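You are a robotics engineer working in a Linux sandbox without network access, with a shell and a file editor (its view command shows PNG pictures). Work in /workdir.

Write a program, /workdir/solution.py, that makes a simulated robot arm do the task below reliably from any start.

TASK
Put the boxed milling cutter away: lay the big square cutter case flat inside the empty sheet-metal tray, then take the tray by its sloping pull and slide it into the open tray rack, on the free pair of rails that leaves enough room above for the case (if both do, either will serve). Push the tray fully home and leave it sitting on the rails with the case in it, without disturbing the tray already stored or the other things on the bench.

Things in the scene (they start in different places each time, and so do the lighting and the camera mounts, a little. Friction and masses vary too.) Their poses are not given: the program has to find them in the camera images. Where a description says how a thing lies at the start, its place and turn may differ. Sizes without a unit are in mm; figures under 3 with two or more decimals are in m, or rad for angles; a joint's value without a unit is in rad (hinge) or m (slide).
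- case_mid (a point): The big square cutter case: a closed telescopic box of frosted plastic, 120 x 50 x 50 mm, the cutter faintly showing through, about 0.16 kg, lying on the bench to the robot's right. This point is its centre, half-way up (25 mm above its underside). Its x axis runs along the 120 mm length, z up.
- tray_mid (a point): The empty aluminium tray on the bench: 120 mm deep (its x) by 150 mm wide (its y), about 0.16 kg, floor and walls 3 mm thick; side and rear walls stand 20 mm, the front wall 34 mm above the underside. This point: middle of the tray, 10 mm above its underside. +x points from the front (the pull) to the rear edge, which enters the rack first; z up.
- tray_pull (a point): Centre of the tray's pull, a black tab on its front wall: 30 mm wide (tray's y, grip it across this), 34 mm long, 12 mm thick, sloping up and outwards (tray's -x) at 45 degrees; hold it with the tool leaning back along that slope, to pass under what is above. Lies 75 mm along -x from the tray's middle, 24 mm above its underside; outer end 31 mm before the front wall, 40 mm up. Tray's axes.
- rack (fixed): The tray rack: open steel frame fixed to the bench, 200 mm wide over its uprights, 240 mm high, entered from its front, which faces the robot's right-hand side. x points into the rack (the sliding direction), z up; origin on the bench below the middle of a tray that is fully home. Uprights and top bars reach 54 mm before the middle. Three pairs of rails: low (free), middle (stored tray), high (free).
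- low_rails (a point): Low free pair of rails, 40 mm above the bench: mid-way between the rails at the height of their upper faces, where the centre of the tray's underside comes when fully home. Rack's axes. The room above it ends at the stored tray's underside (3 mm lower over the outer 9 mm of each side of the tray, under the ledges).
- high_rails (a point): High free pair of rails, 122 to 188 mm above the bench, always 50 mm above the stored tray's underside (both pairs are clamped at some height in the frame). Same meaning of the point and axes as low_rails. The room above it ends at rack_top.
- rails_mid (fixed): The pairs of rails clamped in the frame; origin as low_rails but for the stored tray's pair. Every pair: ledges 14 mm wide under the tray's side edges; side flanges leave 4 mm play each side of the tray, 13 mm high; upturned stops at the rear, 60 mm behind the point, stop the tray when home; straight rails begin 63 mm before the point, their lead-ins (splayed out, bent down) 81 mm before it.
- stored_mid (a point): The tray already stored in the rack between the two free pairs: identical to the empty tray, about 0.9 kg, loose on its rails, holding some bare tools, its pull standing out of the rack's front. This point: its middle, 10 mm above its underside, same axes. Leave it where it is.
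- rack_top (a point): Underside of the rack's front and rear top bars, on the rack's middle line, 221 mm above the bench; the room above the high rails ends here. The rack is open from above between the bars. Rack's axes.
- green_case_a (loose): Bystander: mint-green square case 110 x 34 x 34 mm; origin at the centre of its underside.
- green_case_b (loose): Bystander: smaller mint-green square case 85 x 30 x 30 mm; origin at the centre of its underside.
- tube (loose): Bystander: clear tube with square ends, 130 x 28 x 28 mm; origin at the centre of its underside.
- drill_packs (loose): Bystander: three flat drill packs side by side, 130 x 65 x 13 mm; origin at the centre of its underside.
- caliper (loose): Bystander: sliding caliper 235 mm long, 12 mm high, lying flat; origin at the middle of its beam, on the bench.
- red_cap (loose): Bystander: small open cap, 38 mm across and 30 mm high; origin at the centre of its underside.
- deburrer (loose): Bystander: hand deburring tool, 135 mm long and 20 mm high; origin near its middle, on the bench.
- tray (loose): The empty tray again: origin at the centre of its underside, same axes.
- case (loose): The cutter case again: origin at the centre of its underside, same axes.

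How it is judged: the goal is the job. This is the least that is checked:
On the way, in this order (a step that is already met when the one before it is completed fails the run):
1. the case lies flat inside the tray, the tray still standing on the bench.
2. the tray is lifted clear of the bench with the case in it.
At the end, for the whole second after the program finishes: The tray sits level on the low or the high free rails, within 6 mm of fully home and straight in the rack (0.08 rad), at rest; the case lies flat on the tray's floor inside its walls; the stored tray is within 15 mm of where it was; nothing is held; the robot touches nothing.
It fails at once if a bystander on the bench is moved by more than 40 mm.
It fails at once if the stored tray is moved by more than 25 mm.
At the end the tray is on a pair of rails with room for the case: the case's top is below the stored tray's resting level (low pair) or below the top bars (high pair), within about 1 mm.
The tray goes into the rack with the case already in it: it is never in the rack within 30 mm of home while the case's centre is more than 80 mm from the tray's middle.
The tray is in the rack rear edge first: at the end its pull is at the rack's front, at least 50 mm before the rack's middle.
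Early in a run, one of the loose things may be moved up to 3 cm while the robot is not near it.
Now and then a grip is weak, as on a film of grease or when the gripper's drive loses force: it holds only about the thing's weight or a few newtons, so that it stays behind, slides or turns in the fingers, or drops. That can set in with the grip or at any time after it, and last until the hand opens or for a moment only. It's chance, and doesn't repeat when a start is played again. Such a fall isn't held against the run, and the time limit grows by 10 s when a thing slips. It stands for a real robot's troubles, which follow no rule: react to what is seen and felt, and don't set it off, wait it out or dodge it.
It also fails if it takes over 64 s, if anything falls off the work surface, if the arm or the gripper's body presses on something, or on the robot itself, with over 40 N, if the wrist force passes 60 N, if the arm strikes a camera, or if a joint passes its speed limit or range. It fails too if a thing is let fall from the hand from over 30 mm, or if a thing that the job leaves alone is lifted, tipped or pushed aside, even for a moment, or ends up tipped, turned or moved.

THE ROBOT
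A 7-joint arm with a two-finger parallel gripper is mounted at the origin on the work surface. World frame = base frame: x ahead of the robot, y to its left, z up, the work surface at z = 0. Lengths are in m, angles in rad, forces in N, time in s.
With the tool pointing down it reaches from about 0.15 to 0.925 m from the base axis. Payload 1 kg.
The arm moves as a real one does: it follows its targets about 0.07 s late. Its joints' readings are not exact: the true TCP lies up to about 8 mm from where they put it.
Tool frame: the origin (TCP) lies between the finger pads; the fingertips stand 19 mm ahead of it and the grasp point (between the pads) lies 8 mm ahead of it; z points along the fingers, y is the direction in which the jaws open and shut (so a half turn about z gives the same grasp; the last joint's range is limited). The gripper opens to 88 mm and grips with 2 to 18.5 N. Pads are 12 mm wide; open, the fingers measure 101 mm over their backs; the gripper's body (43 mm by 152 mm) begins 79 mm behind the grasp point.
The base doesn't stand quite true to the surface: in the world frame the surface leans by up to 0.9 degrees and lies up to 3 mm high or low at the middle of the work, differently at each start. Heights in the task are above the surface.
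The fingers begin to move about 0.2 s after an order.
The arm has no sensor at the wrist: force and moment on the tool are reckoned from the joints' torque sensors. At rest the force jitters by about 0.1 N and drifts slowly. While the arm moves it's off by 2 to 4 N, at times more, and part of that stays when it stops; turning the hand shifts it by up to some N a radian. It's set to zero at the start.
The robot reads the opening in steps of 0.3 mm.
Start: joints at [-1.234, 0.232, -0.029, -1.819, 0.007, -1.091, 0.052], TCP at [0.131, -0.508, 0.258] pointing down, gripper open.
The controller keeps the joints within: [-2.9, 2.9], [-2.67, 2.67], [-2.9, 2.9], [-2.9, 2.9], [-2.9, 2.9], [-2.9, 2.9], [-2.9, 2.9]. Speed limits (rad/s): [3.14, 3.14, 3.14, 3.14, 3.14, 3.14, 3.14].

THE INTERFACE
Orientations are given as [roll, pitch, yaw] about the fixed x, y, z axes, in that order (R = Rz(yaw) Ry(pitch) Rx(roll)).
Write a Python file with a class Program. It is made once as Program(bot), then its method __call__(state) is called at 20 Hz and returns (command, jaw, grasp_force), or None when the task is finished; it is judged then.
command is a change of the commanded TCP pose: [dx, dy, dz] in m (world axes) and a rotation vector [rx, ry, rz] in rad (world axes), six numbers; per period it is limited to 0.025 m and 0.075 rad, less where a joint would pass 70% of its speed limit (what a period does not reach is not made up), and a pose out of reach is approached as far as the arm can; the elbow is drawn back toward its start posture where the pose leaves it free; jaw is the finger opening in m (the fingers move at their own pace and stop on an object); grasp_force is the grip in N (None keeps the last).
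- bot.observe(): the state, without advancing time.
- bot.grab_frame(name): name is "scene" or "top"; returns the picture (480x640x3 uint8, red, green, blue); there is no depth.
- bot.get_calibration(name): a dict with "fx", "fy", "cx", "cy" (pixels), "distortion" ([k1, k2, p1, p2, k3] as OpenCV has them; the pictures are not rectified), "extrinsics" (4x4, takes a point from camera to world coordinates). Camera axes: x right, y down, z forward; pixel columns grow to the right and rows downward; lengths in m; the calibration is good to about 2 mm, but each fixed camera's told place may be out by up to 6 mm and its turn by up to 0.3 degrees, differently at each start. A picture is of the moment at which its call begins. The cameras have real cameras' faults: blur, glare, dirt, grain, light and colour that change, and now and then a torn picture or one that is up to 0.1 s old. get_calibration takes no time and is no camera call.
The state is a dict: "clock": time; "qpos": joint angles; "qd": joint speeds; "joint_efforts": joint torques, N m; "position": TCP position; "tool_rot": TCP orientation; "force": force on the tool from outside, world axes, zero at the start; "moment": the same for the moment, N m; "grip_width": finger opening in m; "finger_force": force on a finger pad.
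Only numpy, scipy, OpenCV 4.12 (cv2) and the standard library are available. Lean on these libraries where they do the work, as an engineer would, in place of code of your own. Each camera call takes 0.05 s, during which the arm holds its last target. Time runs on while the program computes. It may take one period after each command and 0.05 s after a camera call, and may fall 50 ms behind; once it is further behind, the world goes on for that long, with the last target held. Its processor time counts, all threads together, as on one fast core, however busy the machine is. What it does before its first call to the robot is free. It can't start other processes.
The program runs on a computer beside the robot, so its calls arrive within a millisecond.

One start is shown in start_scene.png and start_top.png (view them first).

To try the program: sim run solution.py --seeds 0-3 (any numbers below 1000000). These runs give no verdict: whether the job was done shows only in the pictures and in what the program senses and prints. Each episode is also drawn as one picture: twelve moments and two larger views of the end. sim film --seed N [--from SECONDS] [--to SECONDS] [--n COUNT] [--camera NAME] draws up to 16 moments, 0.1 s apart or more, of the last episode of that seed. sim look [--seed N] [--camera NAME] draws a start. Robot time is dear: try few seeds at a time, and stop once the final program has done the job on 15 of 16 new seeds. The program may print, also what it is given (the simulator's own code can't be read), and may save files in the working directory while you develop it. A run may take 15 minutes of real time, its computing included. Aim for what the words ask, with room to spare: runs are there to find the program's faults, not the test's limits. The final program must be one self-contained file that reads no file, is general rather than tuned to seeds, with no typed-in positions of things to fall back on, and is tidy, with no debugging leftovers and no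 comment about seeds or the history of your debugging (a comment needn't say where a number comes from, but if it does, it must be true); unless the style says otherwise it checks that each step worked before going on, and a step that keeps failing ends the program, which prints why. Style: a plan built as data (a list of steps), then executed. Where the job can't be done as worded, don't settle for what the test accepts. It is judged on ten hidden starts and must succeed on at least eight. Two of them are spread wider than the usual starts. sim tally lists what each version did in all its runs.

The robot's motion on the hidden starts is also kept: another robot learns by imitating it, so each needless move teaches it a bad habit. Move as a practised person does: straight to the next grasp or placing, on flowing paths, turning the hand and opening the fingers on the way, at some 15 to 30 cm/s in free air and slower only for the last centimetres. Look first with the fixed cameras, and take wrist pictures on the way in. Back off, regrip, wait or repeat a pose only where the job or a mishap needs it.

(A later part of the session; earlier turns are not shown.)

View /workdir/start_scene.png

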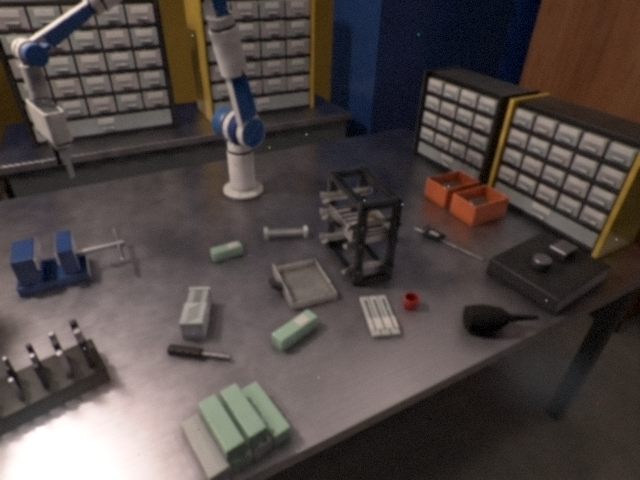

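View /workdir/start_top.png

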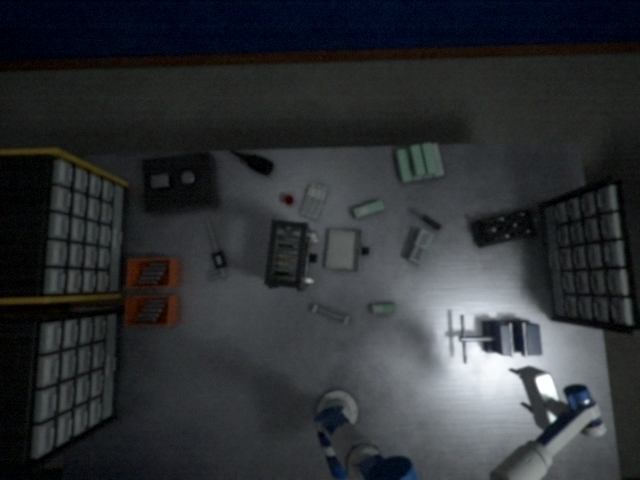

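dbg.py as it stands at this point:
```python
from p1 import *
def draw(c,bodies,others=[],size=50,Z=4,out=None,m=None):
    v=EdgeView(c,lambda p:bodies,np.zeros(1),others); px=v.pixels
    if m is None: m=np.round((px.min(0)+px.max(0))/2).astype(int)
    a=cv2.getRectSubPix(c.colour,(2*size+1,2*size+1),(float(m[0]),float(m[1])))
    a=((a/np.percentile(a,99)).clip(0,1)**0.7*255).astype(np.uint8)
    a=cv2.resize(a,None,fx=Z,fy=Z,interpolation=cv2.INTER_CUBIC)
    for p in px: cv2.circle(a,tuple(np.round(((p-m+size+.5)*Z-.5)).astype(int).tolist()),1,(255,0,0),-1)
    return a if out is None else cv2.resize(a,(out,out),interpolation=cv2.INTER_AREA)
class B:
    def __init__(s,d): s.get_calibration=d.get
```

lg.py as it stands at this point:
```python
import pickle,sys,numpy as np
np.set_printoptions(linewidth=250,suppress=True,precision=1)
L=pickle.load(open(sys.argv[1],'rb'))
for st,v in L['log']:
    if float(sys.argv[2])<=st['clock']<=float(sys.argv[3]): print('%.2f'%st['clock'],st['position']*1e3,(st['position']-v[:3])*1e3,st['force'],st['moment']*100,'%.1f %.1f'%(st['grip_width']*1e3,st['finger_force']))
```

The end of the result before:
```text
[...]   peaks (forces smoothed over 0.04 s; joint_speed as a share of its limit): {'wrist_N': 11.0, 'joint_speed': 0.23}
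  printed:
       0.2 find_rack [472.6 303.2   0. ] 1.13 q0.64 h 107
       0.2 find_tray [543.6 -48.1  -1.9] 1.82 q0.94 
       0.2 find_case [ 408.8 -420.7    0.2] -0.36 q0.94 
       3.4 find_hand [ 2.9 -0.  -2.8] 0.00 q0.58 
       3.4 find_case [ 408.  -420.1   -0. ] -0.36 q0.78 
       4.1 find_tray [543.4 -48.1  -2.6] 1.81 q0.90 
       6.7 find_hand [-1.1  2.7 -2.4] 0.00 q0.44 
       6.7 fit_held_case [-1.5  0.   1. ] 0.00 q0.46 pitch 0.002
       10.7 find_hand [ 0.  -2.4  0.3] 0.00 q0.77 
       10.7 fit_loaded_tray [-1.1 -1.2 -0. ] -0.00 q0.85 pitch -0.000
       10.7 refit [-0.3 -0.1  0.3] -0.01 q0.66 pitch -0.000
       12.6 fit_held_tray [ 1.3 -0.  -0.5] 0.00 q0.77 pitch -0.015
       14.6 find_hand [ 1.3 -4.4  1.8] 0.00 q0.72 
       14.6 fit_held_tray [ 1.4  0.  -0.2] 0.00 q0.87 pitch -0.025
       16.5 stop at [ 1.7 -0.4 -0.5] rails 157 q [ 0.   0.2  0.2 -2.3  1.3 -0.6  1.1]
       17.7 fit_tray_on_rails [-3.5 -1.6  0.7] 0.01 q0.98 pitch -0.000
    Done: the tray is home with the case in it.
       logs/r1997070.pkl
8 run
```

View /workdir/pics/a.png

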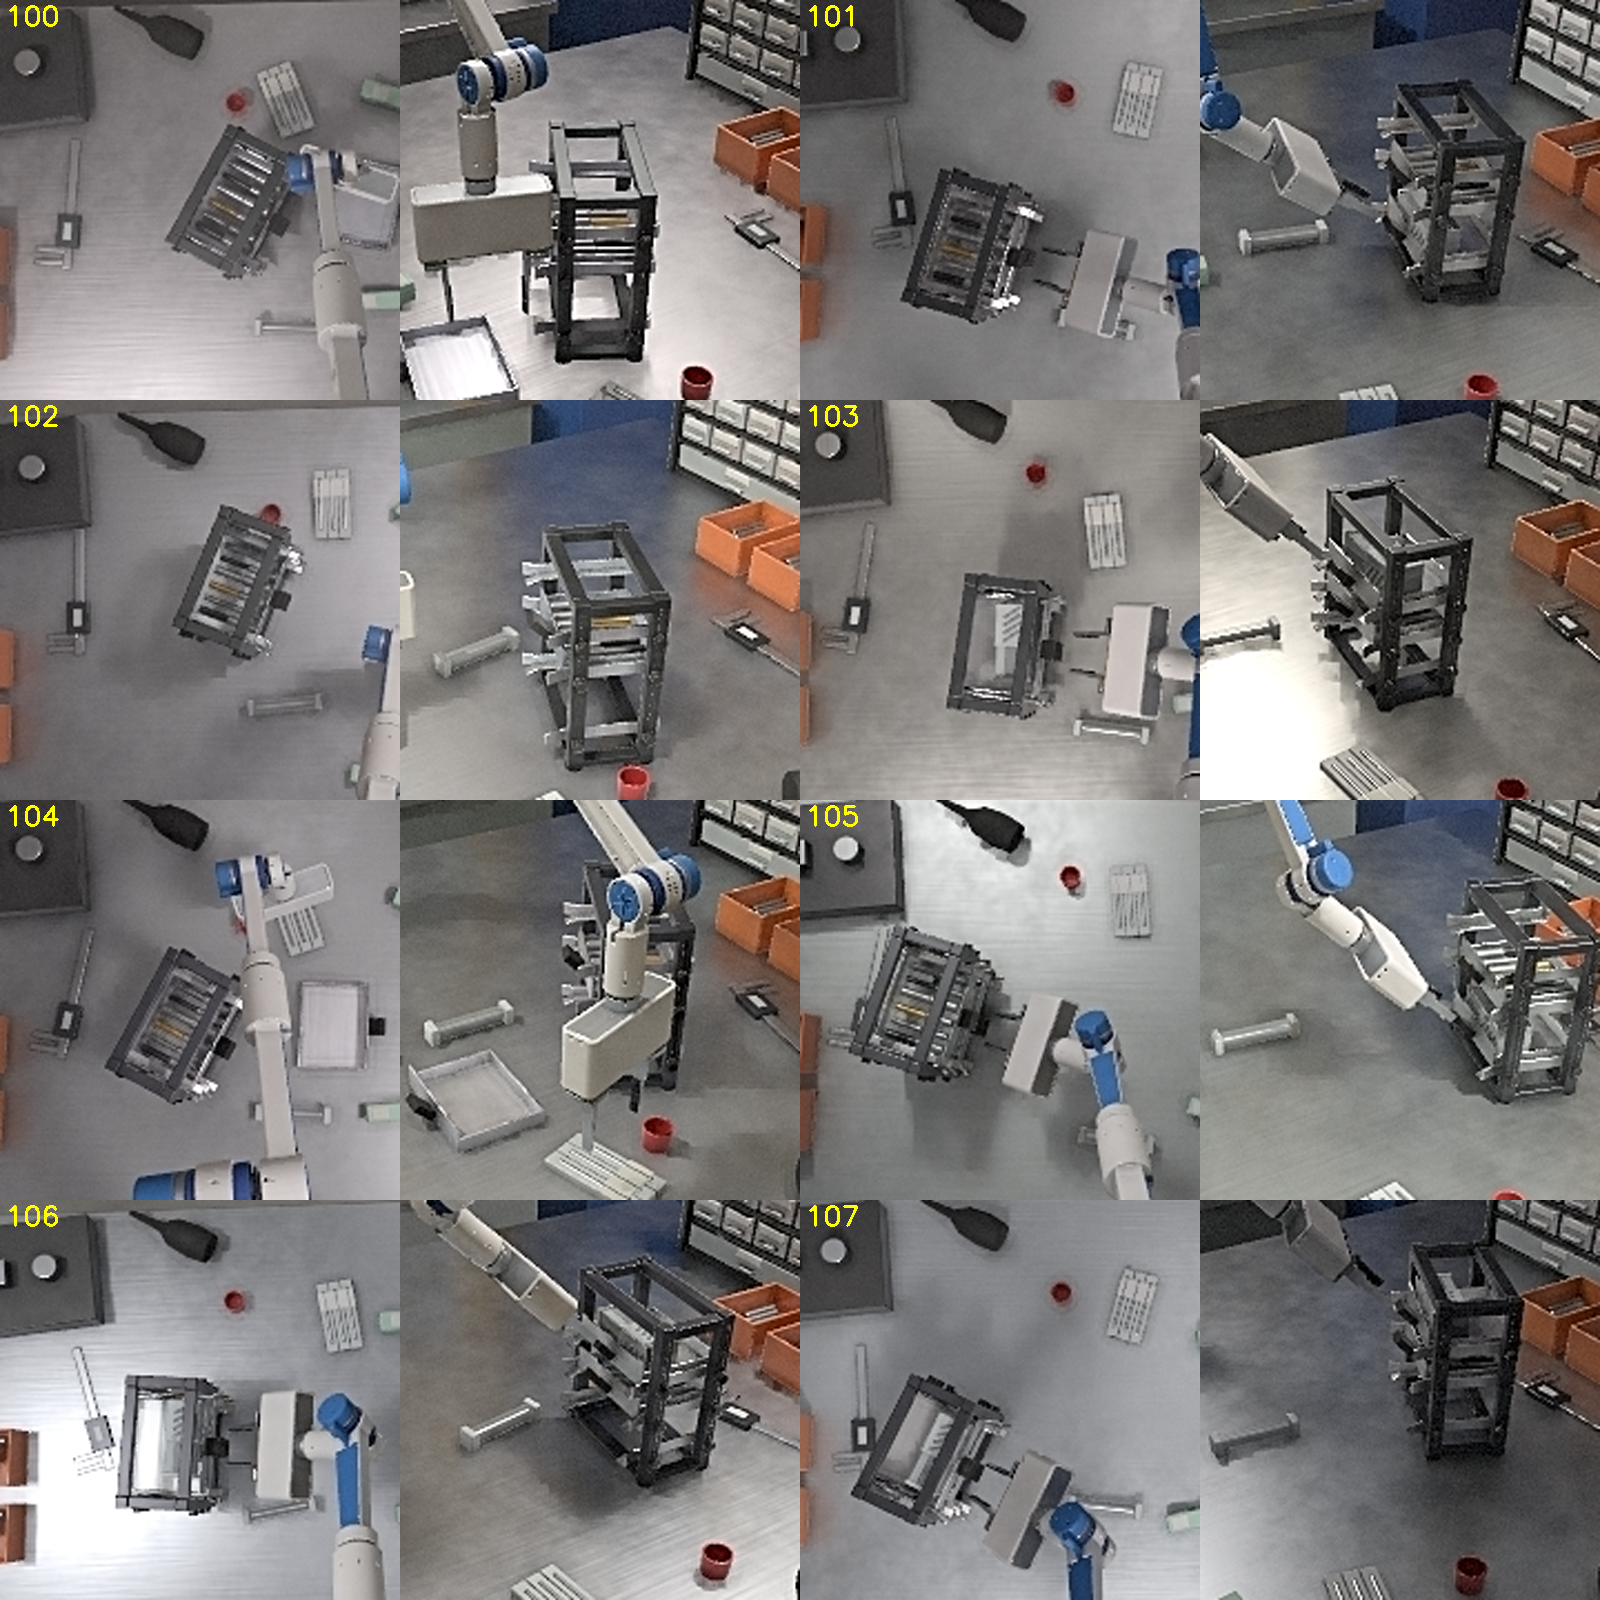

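```bash
cd /workdir; cat > rv.py <<'E'
from dbg import *
import pickle,sys
np.set_printoptions(linewidth=250,suppress=True,precision=1)
def get(f):
    L=pickle.load(open(f if '/' in f else f'logs/r{f}.pkl','rb')); e=Eyes.__new__(Eyes); e.cameras=[]
    for (fo,ce,ra,p,R),n,b in zip(L['cams'],('top','scene'),(14,4)):
        T=np.eye(4);T[:3,:3]=R;T[:3,3]=p
        e.cameras.append(Camera(n,dict(fx=fo[0],fy=fo[1],cx=ce[0],cy=ce[1],distortion=[ra[0],ra[1],0,0,ra[2]],extrinsics=T),b))
    return L,e
def shot(L,e,k):
    fr,st,off=L['shots'][k]
    for c,f in zip(e.cameras,fr): c.load(f)
    return Pose(st['position'],Rotation.from_euler('xyz',st['tool_rot']).as_matrix())
if __name__=='__main__':
  cols=[]
  for a in sys.argv[1:]:
    f,k,*nm=a.split(':'); L,e=get(f); k=int(k); shot(L,e,k); bodies=[]
    for kk,n,p,R in L['fits']:
        if kk==k and(not nm or nm[0] in n): bodies.append((GRIPPER if 'hand' in n else FRAME if 'rack' in n else TRAY if 'tray' in n else CASE,Pose(p,R)))
    cols.append(np.vstack([draw(c,bodies,size=s,Z=6,out=640) for c,s in zip(e.cameras,(55,70))]))
  cv2.imwrite('pics/a.png',np.hstack(cols)[...,::-1])
E
python3 rv.py 1994827:0:rack 1994827:0:case 1994827:1; mv pics/a.png pics/b.png;  python3 rv.py 1994605:1 1992828:3 1992828:4; mv pics/a.png pics/c.png; sim film --seed 102 --from 3 --to 10.5 --n 16 --camera top
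```

View /workdir/pics/b.png

View /workdir/pics/c.png

```text
picture: /workdir/pics/part_4_102.png
```

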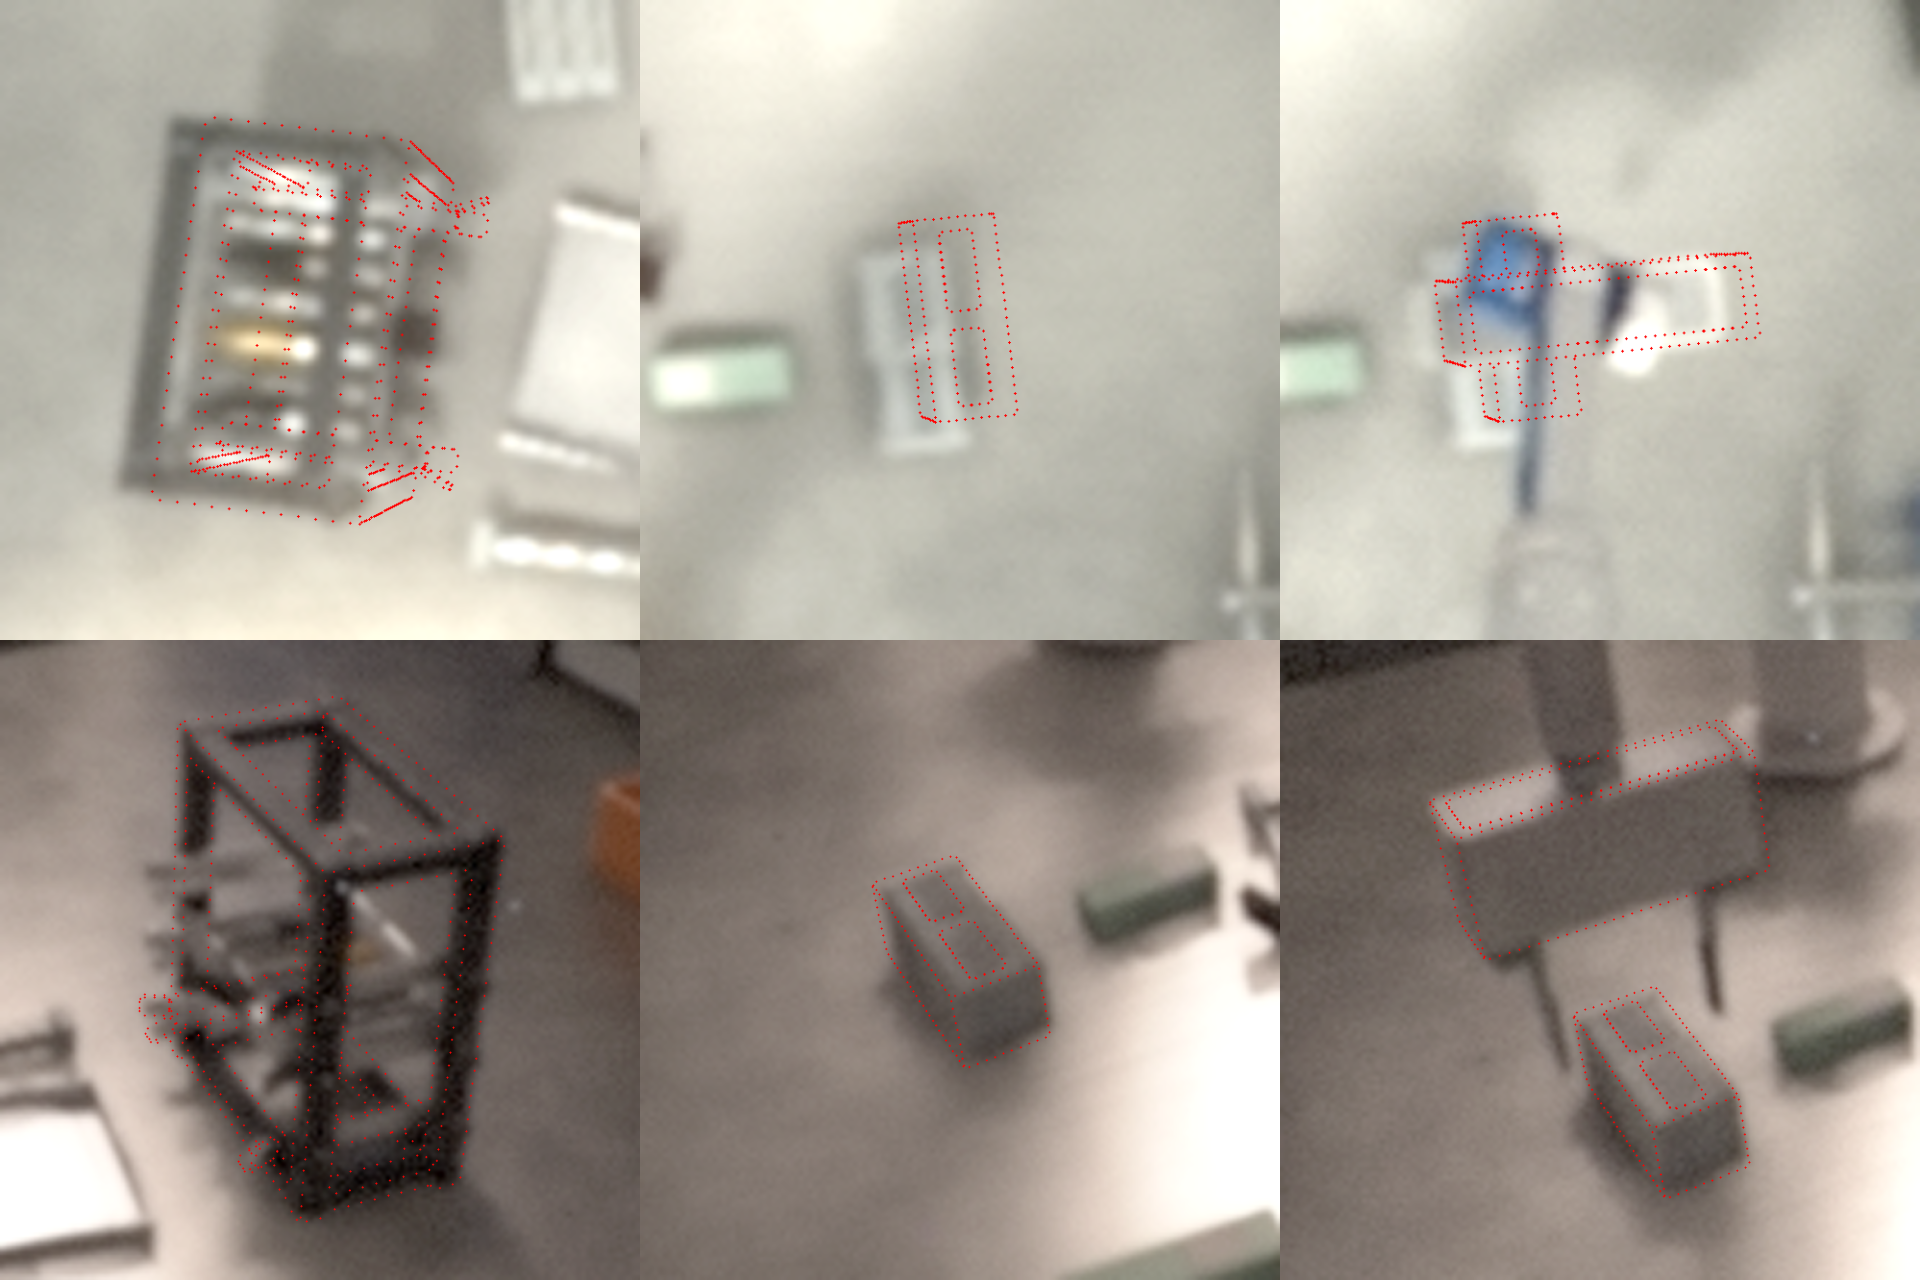

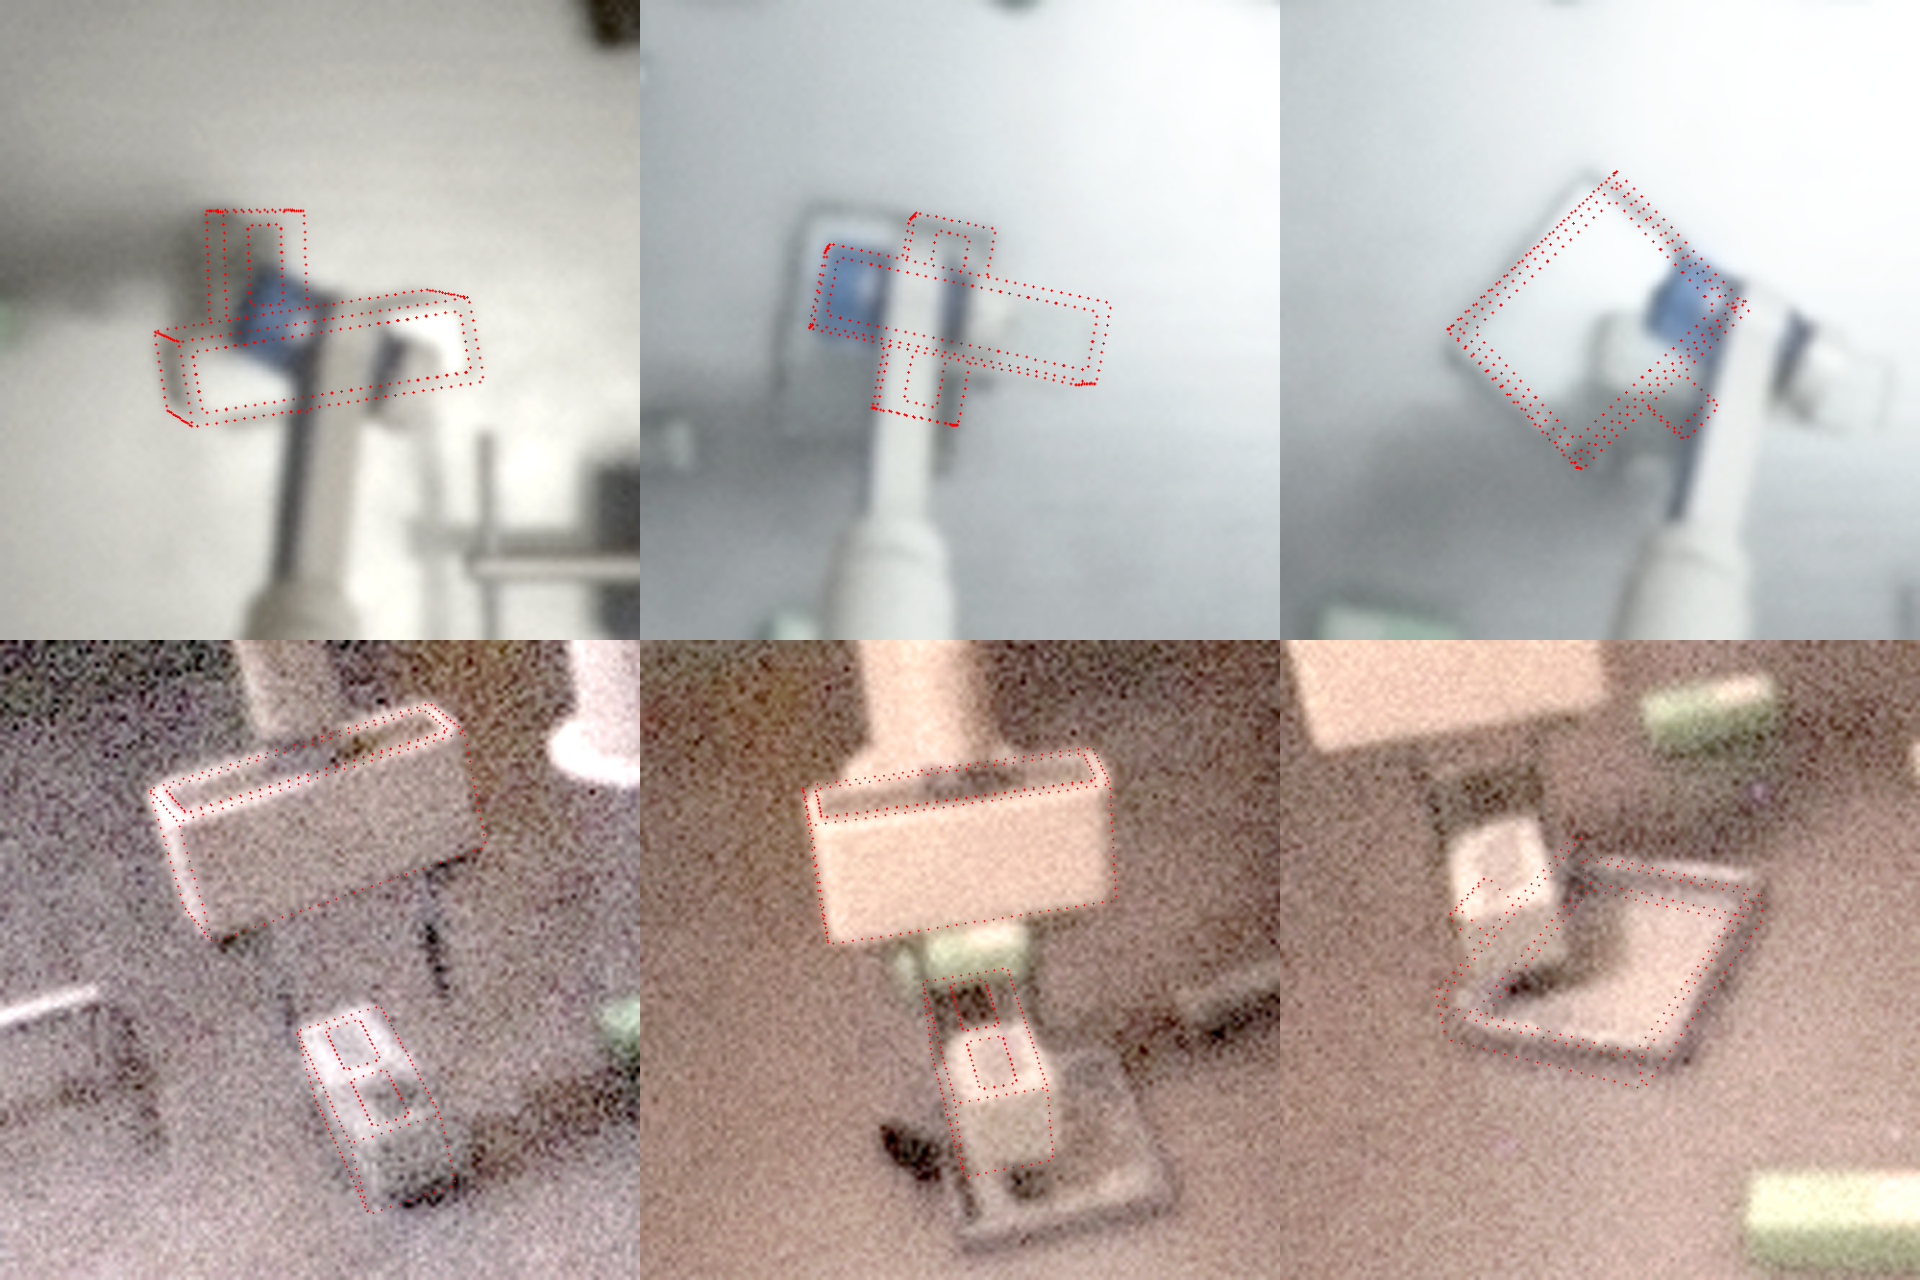

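View /workdir/pics/part_4_102.png

```bash
cd /workdir; python3 lg.py logs/r1992828.pkl 4.0 8.4; python3 lg.py logs/r1995958.pkl 7.1 8.3
```

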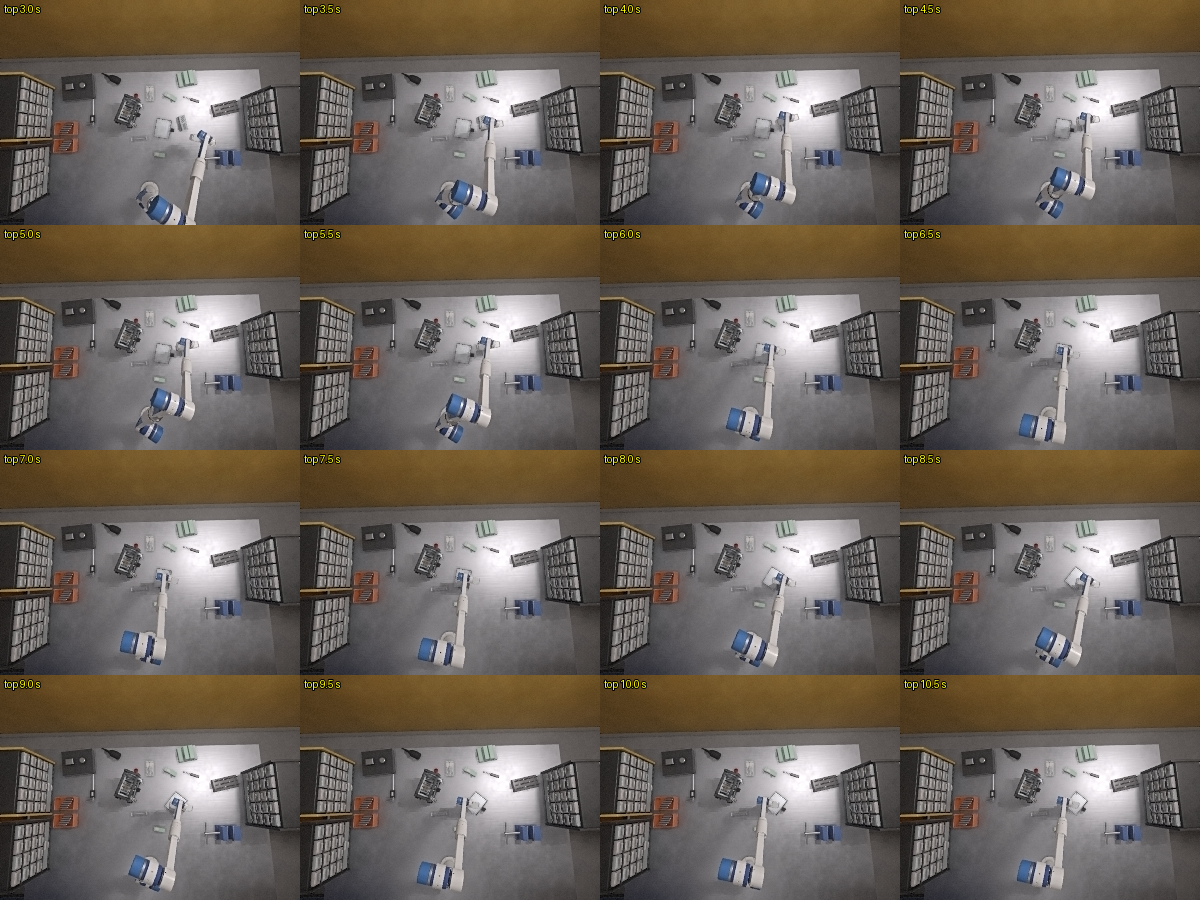

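```text
4.22 [ 518.  -274.2   94.4] [-0.1 -0.6  0.4] [-0.6  0.   0.7] [-0.5 -0.4  1.4] 82.0 0.0
4.27 [ 518.1 -274.2   94. ] [1.4 1.5 1.6] [0.1 0.8 1.9] [ 4.9 -3.2  0.3] 82.0 0.0
4.32 [ 517.4 -276.    91.6] [2.  1.6 2.2] [0.5 0.2 1.8] [ 4.4 -4.3 -0.8] 82.0 0.0
4.37 [ 515.9 -279.    87.8] [1.8 0.7 2.5] [ 1.8 -0.3  1.6] [ 0.  -6.1 -3.2] 82.0 0.0
4.42 [ 514.6 -281.8   83.3] [ 1.8 -0.2  2.9] [ 2.2 -0.7  1.6] [ 0.9 -7.3 -1.9] 82.0 0.0
4.47 [ 513.6 -283.5   78. ] [ 1.6 -0.7  3. ] [ 0.9 -1.4  1.6] [-1.7 -4.6 -3.4] 82.0 0.0
4.52 [ 512.8 -284.1   72.3] [ 1.  -1.   2.6] [ 1.1 -1.5  0.8] [-2.4 -3.7 -4.9] 82.0 0.0
4.57 [ 512.4 -283.8   66.8] [ 0.5 -0.7  1.9] [ 1.4 -0.4  0.8] [-0.8 -4.2 -2. ] 82.0 0.0
4.62 [ 512.2 -283.2   62. ] [ 0.3 -0.1  1.3] [ 1.2 -0.4  0.9] [ 0.8 -2.7 -2.5] 82.0 0.0
4.67 [ 512.  -282.8   58.2] [0.2 0.3 0.6] [ 1.8 -0.7  0.4] [-0.6 -5.4 -3.4] 82.0 0.0
4.72 [ 511.9 -282.6   56. ] [ 0.   0.5 -0.1] [ 1.8 -0.8  0.4] [ 0.2 -6.6 -4.9] 82.0 0.0
4.96 [ 511.8 -282.5   55.2] [-0.1  0.5 -0.8] [ 2.  -0.6  0.8] [-0.4 -6.7 -3.7] 63.3 0.0
5.01 [ 511.6 -282.4   55.2] [-0.3  0.7 -0.8] [ 2.  -0.6  0.8] [-0.  -4.8 -3.8] 54.1 0.0
5.06 [ 511.5 -282.5   55.2] [-0.4  0.6 -0.8] [ 2.2 -0.3  0.4] [  4.4 -10.2  -2.3] 50.2 18.3
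5.11 [ 511.2 -282.4   55.2] [-0.7  0.6 -0.8] [ 2.  -0.4 -1. ] [-0.7 -4.2 -3.2] 50.2 18.3
5.16 [ 510.9 -282.3   55.4] [-1.   0.8 -1.6] [ 1.9 -0.5 -1.7] [-1.1 -5.3 -3.9] 50.2 18.3
5.21 [ 510.4 -282.1   57.1] [-1.4  1.  -2.8] [ 1.7 -0.5 -2.6] [-1.5 -2.2 -4.5] 50.2 18.3
5.26 [ 510.4 -282.1   60.7] [-1.5  1.  -3.5] [ 1.7  0.  -3.2] [-0.4 -0.1 -0.9] 50.2 18.3
5.31 [ 510.7 -282.3   66. ] [-1.2  0.8 -3.5] [ 1.1  0.4 -3. ] [-0.6  1.2  0.3] 50.2 18.3
5.36 [ 511.2 -282.5   72.3] [-0.6  0.6 -3.1] [ 1.7  0.8 -2.5] [-2.2 -1.7  0. ] 50.2 18.3
5.41 [ 511.7 -282.7   78.8] [-0.1  0.3 -2.5] [ 1.3  0.6 -1.9] [-1.4 -1.8 -0.2] 50.2 18.3
5.46 [ 512.  -282.6   85.2] [ 0.3 -0.  -1.8] [ 1.3 -0.1 -2.2] [-6.2 -1.4 -0.5] 50.2 18.3
5.51 [ 511.7 -281.1   90.9] [ 1.  -1.3 -1.2] [ 1.  -0.8 -2.1] [-4.4  2.2 -1.4] 50.2 18.3
5.56 [ 511.2 -277.5   95.8] [ 2.2 -3.  -0.2] [ 1.1 -0.5 -0.9] [-7.7 -4.8 -1.2] 50.2 18.3
5.61 [ 509.3 -271.3   99.1] [ 2.8 -3.9  0.7] [ 0.6 -1.5 -0.8] [-8.1 -6.5 -1.5] 50.2 18.3
5.66 [ 506.4 -262.9  100.4] [ 2.9 -4.4  1.6] [ 1.  -1.4  0.2] [-5.7 -5.9 -2.8] 50.2 18.3
5.71 [ 502.9 -253.   100.6] [ 2.8 -4.5  1.7] [ 1.5 -1.4  0.8] [-2.4 -9.4 -4.7] 50.2 18.3
5.76 [ 498.9 -241.9  100.3] [ 2.6 -4.6  1.4] [ 1.2 -0.3 -0.9] [-2.2 -3.  -1.1] 50.2 18.3
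5.81 [ 494.9 -230.1  100. ] [ 2.6 -4.5  1.2] [ 0.9 -0.  -0.8] [-2.3 -3.3  0.4] 50.2 18.3
5.86 [ 490.7 -217.9  100. ] [ 2.5 -4.4  1.1] [-0.2  0.3 -0.5] [ 1.8 -2.1  1.1] 50.2 18.3
5.91 [ 486.6 -205.7   99.9] [ 2.5 -4.2  1.1] [-0.3 -2.1 -1.7] [-3.6  1.8 -5.6] 50.2 18.3
5.96 [ 482.6 -193.7  100. ] [ 2.5 -3.9  1.1] [ 0.1 -1.  -2.5] [-0.8  2.5 -2.1] 50.2 18.3
6.01 [ 478.7 -182.2  100. ] [ 2.3 -3.5  1.2] [-2.1 -0.5 -2.2] [ 1.1  7.3 -0.4] 50.2 18.3
6.06 [ 475.1 -171.7  100. ] [ 2.2 -3.   1.2] [-0.2 -0.3 -2. ] [ 2.5  3.1 -1.6] 50.2 18.3
6.11 [ 472.  -162.4  100.1] [ 2.  -2.4  1.2] [ 0.1  0.7 -2. ] [4.4 2.3 0.7] 50.2 18.3
6.16 [ 469.4 -154.6  100.1] [ 1.8 -1.7  1.3] [ 1.7  1.2 -2.7] [6.9 1.7 0.5] 50.2 18.3
6.21 [ 467.5 -148.8  100.1] [ 1.6 -0.8  1.3] [ 1.3  0.2 -2.4] [ 5.6  1.9 -0.9] 50.2 18.3
6.26 [ 466.3 -145.2  100.2] [1.3 0.1 1.3] [ 1.3  0.9 -1.6] [ 7.3  0.8 -0.4] 50.2 18.3
6.31 [ 466.  -144.   100.1] [1.1 1.  1.2] [ 1.4  0.5 -1.7] [ 3.7 -1.9  0.3] 50.2 18.3
6.36 [ 465.9 -144.2  100.1] [1.1 0.8 1.3] [ 1.4  0.1 -1.7] [ 0.9 -3.7  0.4] 50.2 18.3
6.51 [ 465.6 -145.1  100. ] [ 0.7 -0.1  1.2] [ 1.4  0.5 -1.5] [ 2.2 -3.1 -0.9] 50.2 18.3
6.56 [ 465.3 -145.1   99.3] [ 0.7 -0.4  0.5] [ 1.3 -0.1 -1.2] [-1.9 -5.4  0.6] 50.2 18.3
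6.61 [ 464.5 -144.7   98.1] [ 0.7 -0.8 -0. ] [ 1.1 -0.3 -1.3] [-0.8 -2.5 -0.9] 50.2 18.3
6.66 [ 463.4 -143.8   96.2] [ 0.7 -1.   0.1] [ 1.  -0.4 -1.5] [-1.8 -2.1 -1. ] 50.2 18.3
6.71 [ 462.1 -142.5   93.4] [ 0.5 -0.9  0.3] [ 0.9 -0.2 -1.2] [-1.8 -1.4 -2. ] 50.2 18.3
6.76 [ 460.8 -141.2   89.6] [ 0.2 -0.7  0.4] [ 0.2 -0.4 -1.1] [-0.3 -0.6 -1.9] 50.2 18.3
6.81 [ 459.6 -140.1   85.1] [-0.2 -0.4  0.4] [ 0.7  0.5 -1.6] [0.3 0.1 0.3] 50.2 18.3
6.86 [ 458.9 -139.4   80.1] [-0.6  0.   0.3] [ 0.7  0.1 -1.7] [ 0.3 -0.  -1. ] 50.2 18.3
6.91 [ 458.9 -139.2   75. ] [-0.7  0.2  0.2] [ 0.8 -0.1 -0.8] [-0.6 -4.1 -0. ] 50.2 18.3
6.96 [ 459.3 -139.4   70.1] [-0.2  0.   0.4] [ 1.4 -0.3  1. ] [-9.2  0.1  1.7] 49.9 18.3
7.01 [ 460.  -139.6   66.4] [ 0.5 -0.2  1.5] [-3.5  2.8 34. ] [50.  78.7 10.1] 49.9 18.5
7.06 [ 462.1 -140.5   65.2] [ 2.5 -1.   4.6] [-5.5  3.  37.4] [ 57.4 104.    4.4] 49.9 18.5
7.11 [ 463.  -141.1   65.2] [ 3.5 -1.7  3.3] [-2.8  2.2 24.4] [34.6 54.5  5.5] 49.9 18.5
7.16 [ 462.7 -140.9   65.6] [ 3.2 -1.5  0.1] [ 1.9  0.1 -0.5] [ -8.1 -18.7   4.3] 49.9 18.4
7.21 [ 459.7 -139.7   67.1] [ 0.2 -0.2 -3.7] [ 0.9  0.3 -2.3] [ 0.8 -3.  -1.8] 49.9 18.4
7.26 [ 457.6 -138.9   71. ] [-1.9  0.5 -5.8] [ 0.9  1.  -2.4] [ 1.9 -2.4  0.7] 49.9 18.4
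7.31 [ 456.4 -138.6   76.6] [-3.1  0.8 -6.4] [ 2.   1.5 -0.8] [ 4.1 -3.8  3.4] 49.9 18.4
7.36 [ 456.7 -138.8   82.8] [-2.8  0.7 -5.6] [ 1.4  1.3 -0.9] [ 2.3 -4.4  3.9] 49.9 18.4
7.41 [ 457.7 -139.2   88.3] [-1.8  0.5 -4.2] [ 0.5  1.4 -0.7] [ 4.4 -1.9  3.2] 49.9 18.4
7.46 [ 458.5 -140.5   92. ] [-0.5  1.6 -2.6] [ 2.   2.  -1.3] [ 9.4 -4.2  2.7] 49.9 18.4
7.51 [ 458.3 -143.8   93.5] [ 0.4  3.1 -1.3] [ 1.9  1.3 -0.5] [ 8.5 -7.7  2.3] 49.9 18.4
7.56 [ 457.  -149.8   93.9] [ 0.5  4.2 -0.8] [ 1.   1.2 -0.3] [ 7.2 -7.1  0.9] 49.9 18.4
7.61 [ 455.2 -157.5   94.1] [ 0.4  5.2 -0.7] [ 1.6  1.9 -0.4] [22.6 -4.3  1.4] 49.9 18.4
7.66 [ 453.1 -167.2   94. ] [ 0.4  5.6 -0.7] [ 1.5  1.9 -1.3] [15.5 -4.1  4.3] 49.9 18.4
7.71 [ 450.9 -178.1   94.1] [ 0.5  5.8 -0.7] [ 0.4  1.  -1.5] [12.4 -3.3  3.6] 49.9 18.4
7.76 [ 448.6 -189.9   94.1] [ 0.5  5.8 -0.7] [ 0.7  0.7 -1.2] [10.8 -3.4  1.6] 49.9 18.4
7.81 [ 446.1 -202.1   94.1] [ 0.6  5.7 -0.6] [ 0.6  0.5 -0.2] [ 8.3 -7.   1. ] 49.9 18.4
7.86 [ 443.6 -214.4   94.2] [ 0.6  5.5 -0.6] [0.7 1.1 0.5] [ 7.6 -9.4  4.5] 49.9 18.4
7.91 [ 441.2 -226.4   94.2] [ 0.5  5.1 -0.6] [-0.2  0.9 -0.5] [ 7.  -5.2  3.9] 49.9 18.4
7.96 [ 438.9 -237.9   94.2] [ 0.5  4.7 -0.5] [ 1.2  1.3 -0.9] [ 5.9 -6.8  3.5] 49.9 18.4
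8.01 [ 436.9 -248.3   94.3] [ 0.4  4.  -0.5] [ 1.5  2.  -1. ] [ 6.6 -6.7  5.8] 49.9 18.4
8.06 [ 435.  -257.4   94.3] [ 0.3  3.3 -0.5] [ 1.6  1.8 -1.6] [ 5.3 -5.   5.7] 49.9 18.4
8.11 [ 433.5 -264.8   94.3] [ 0.1  2.5 -0.5] [ 1.7  0.8 -1. ] [ 1.8 -7.1  3.4] 49.9 18.4
8.16 [ 432.4 -270.1   94.2] [-0.1  1.5 -0.6] [ 1.   1.3 -0.9] [ 2.  -6.6  5.7] 49.9 18.4
8.21 [ 431.7 -273.    94.1] [-0.4  0.5 -0.7] [ 0.8  1.6 -0.3] [ 4.3 -5.9  5.5] 49.9 18.4
8.26 [ 431.6 -273.7   94. ] [-0.5 -0.1 -0.8] [ 0.8  1.9 -0.1] [ 6.2 -5.9  5.1] 49.9 18.4
7.12 [ 537.5 -110.3  103.3] [0.4 0.2 1.6] [-1.6 -2.2  0.7] [-1.7 31.7 32. ] 49.9 18.4
7.28 [ 537.2 -111.5  102.6] [ 0.1 -0.9  0.9] [-1.9 -1.3  1.3] [ 8.4 37.4 23.4] 49.9 18.4
7.33 [ 537.2 -111.1  101.7] [ 0.  -0.5  0. ] [-2.2 -0.8  1.2] [10.9 41.3 24.8] 49.9 18.4
7.38 [ 537.6 -110.6  100.5] [ 0.1  0.  -0.4] [-2.2 -0.5  1. ] [13.2 40.4 21.7] 49.9 18.4
7.42 [ 538.3 -110.4   98.9] [ 0.4  0.2 -0.1] [-2.7 -0.6  1.2] [11.5 40.8 25.2] 49.9 18.4
7.47 [ 539.2 -110.5   96.4] [0.9 0.2 0.4] [-3.  -0.1  0.7] [12.9 40.1 23.5] 49.9 18.4
7.53 [ 539.7 -110.5   92.8] [1.  0.2 0.7] [-2.2  0.5  0.6] [18.4 33.6 12.6] 49.9 18.4
7.58 [ 539.8 -110.5   88.2] [0.8 0.2 0.6] [-1.8  0.6  0.3] [16.2 26.6  9. ] 49.9 18.4
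7.62 [ 539.6 -110.5   83.2] [0.5 0.2 0.4] [-1.5 -0.3  0.6] [ 9.3 30.6 15.1] 49.9 18.4
7.67 [ 539.3 -110.4   77.9] [0.2 0.2 0.1] [-1.  -0.3  0.2] [ 9.3 21.9 10. ] 49.9 18.4
7.72 [ 539.  -110.4   72.7] [-0.1  0.3 -0.2] [-0.5  0.6  0.2] [15.2 19.5  0.3] 49.9 18.4
7.78 [ 539.6 -110.8   68.4] [ 0.5 -0.1  0.2] [ 0.3 -0.8  3.8] [14.3  5.5  0.6] 49.9 18.5
7.83 [ 540.5 -111.5   64.8] [ 1.4 -0.7  0.8] [ 1.  -1.5  4.3] [ 3.5 -1.5  2.1] 49.9 18.5
7.88 [ 540.8 -112.    63. ] [ 2.1 -1.1  2.9] [-5.7  2.3 34.9] [ 62.  107.2  -7.4] 49.9 18.5
7.92 [ 542.3 -112.7   62.8] [ 3.9 -1.5  5.8] [-4.8  2.6 32.7] [59.8 98.7 -4.8] 49.9 18.5
7.97 [ 542.5 -112.9   62.9] [ 4.1 -1.6  4.5] [-3.6  1.7 24.1] [39.5 71.8 -5.2] 49.9 18.5
8.03 [ 542.3 -112.8   63.2] [ 3.9 -1.5  1. ] [ 1.5 -0.9  2.2] [ -0.3 -11.5  -1.8] 49.9 18.5
8.07 [ 539.2 -111.5   64.3] [ 0.8 -0.2 -3.3] [ 0.1  0.4 -1.7] [ 6.5  2.7 -4.1] 49.9 18.5
8.12 [ 536.8 -110.6   68. ] [-1.6  0.6 -6.1] [ 0.8 -0.4 -1.2] [-0.4 -2.  -0.4] 49.9 18.5
8.18 [ 535.6 -110.5   74. ] [-2.9  0.8 -7.1] [ 0.1 -0.3 -1.8] [-4.4 -0.7  3. ] 49.9 18.5
8.22 [ 535.6 -110.5   81.1] [-2.8  0.8 -6.7] [ 0.2 -0.4 -1.4] [-4.5 -3.8  2.9] 49.9 18.5
8.28 [ 536.5 -110.7   88.3] [-1.9  0.6 -5.4] [ 0.5  0.2 -1.1] [-0.5 -5.2 -6.2] 49.9 18.5
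```

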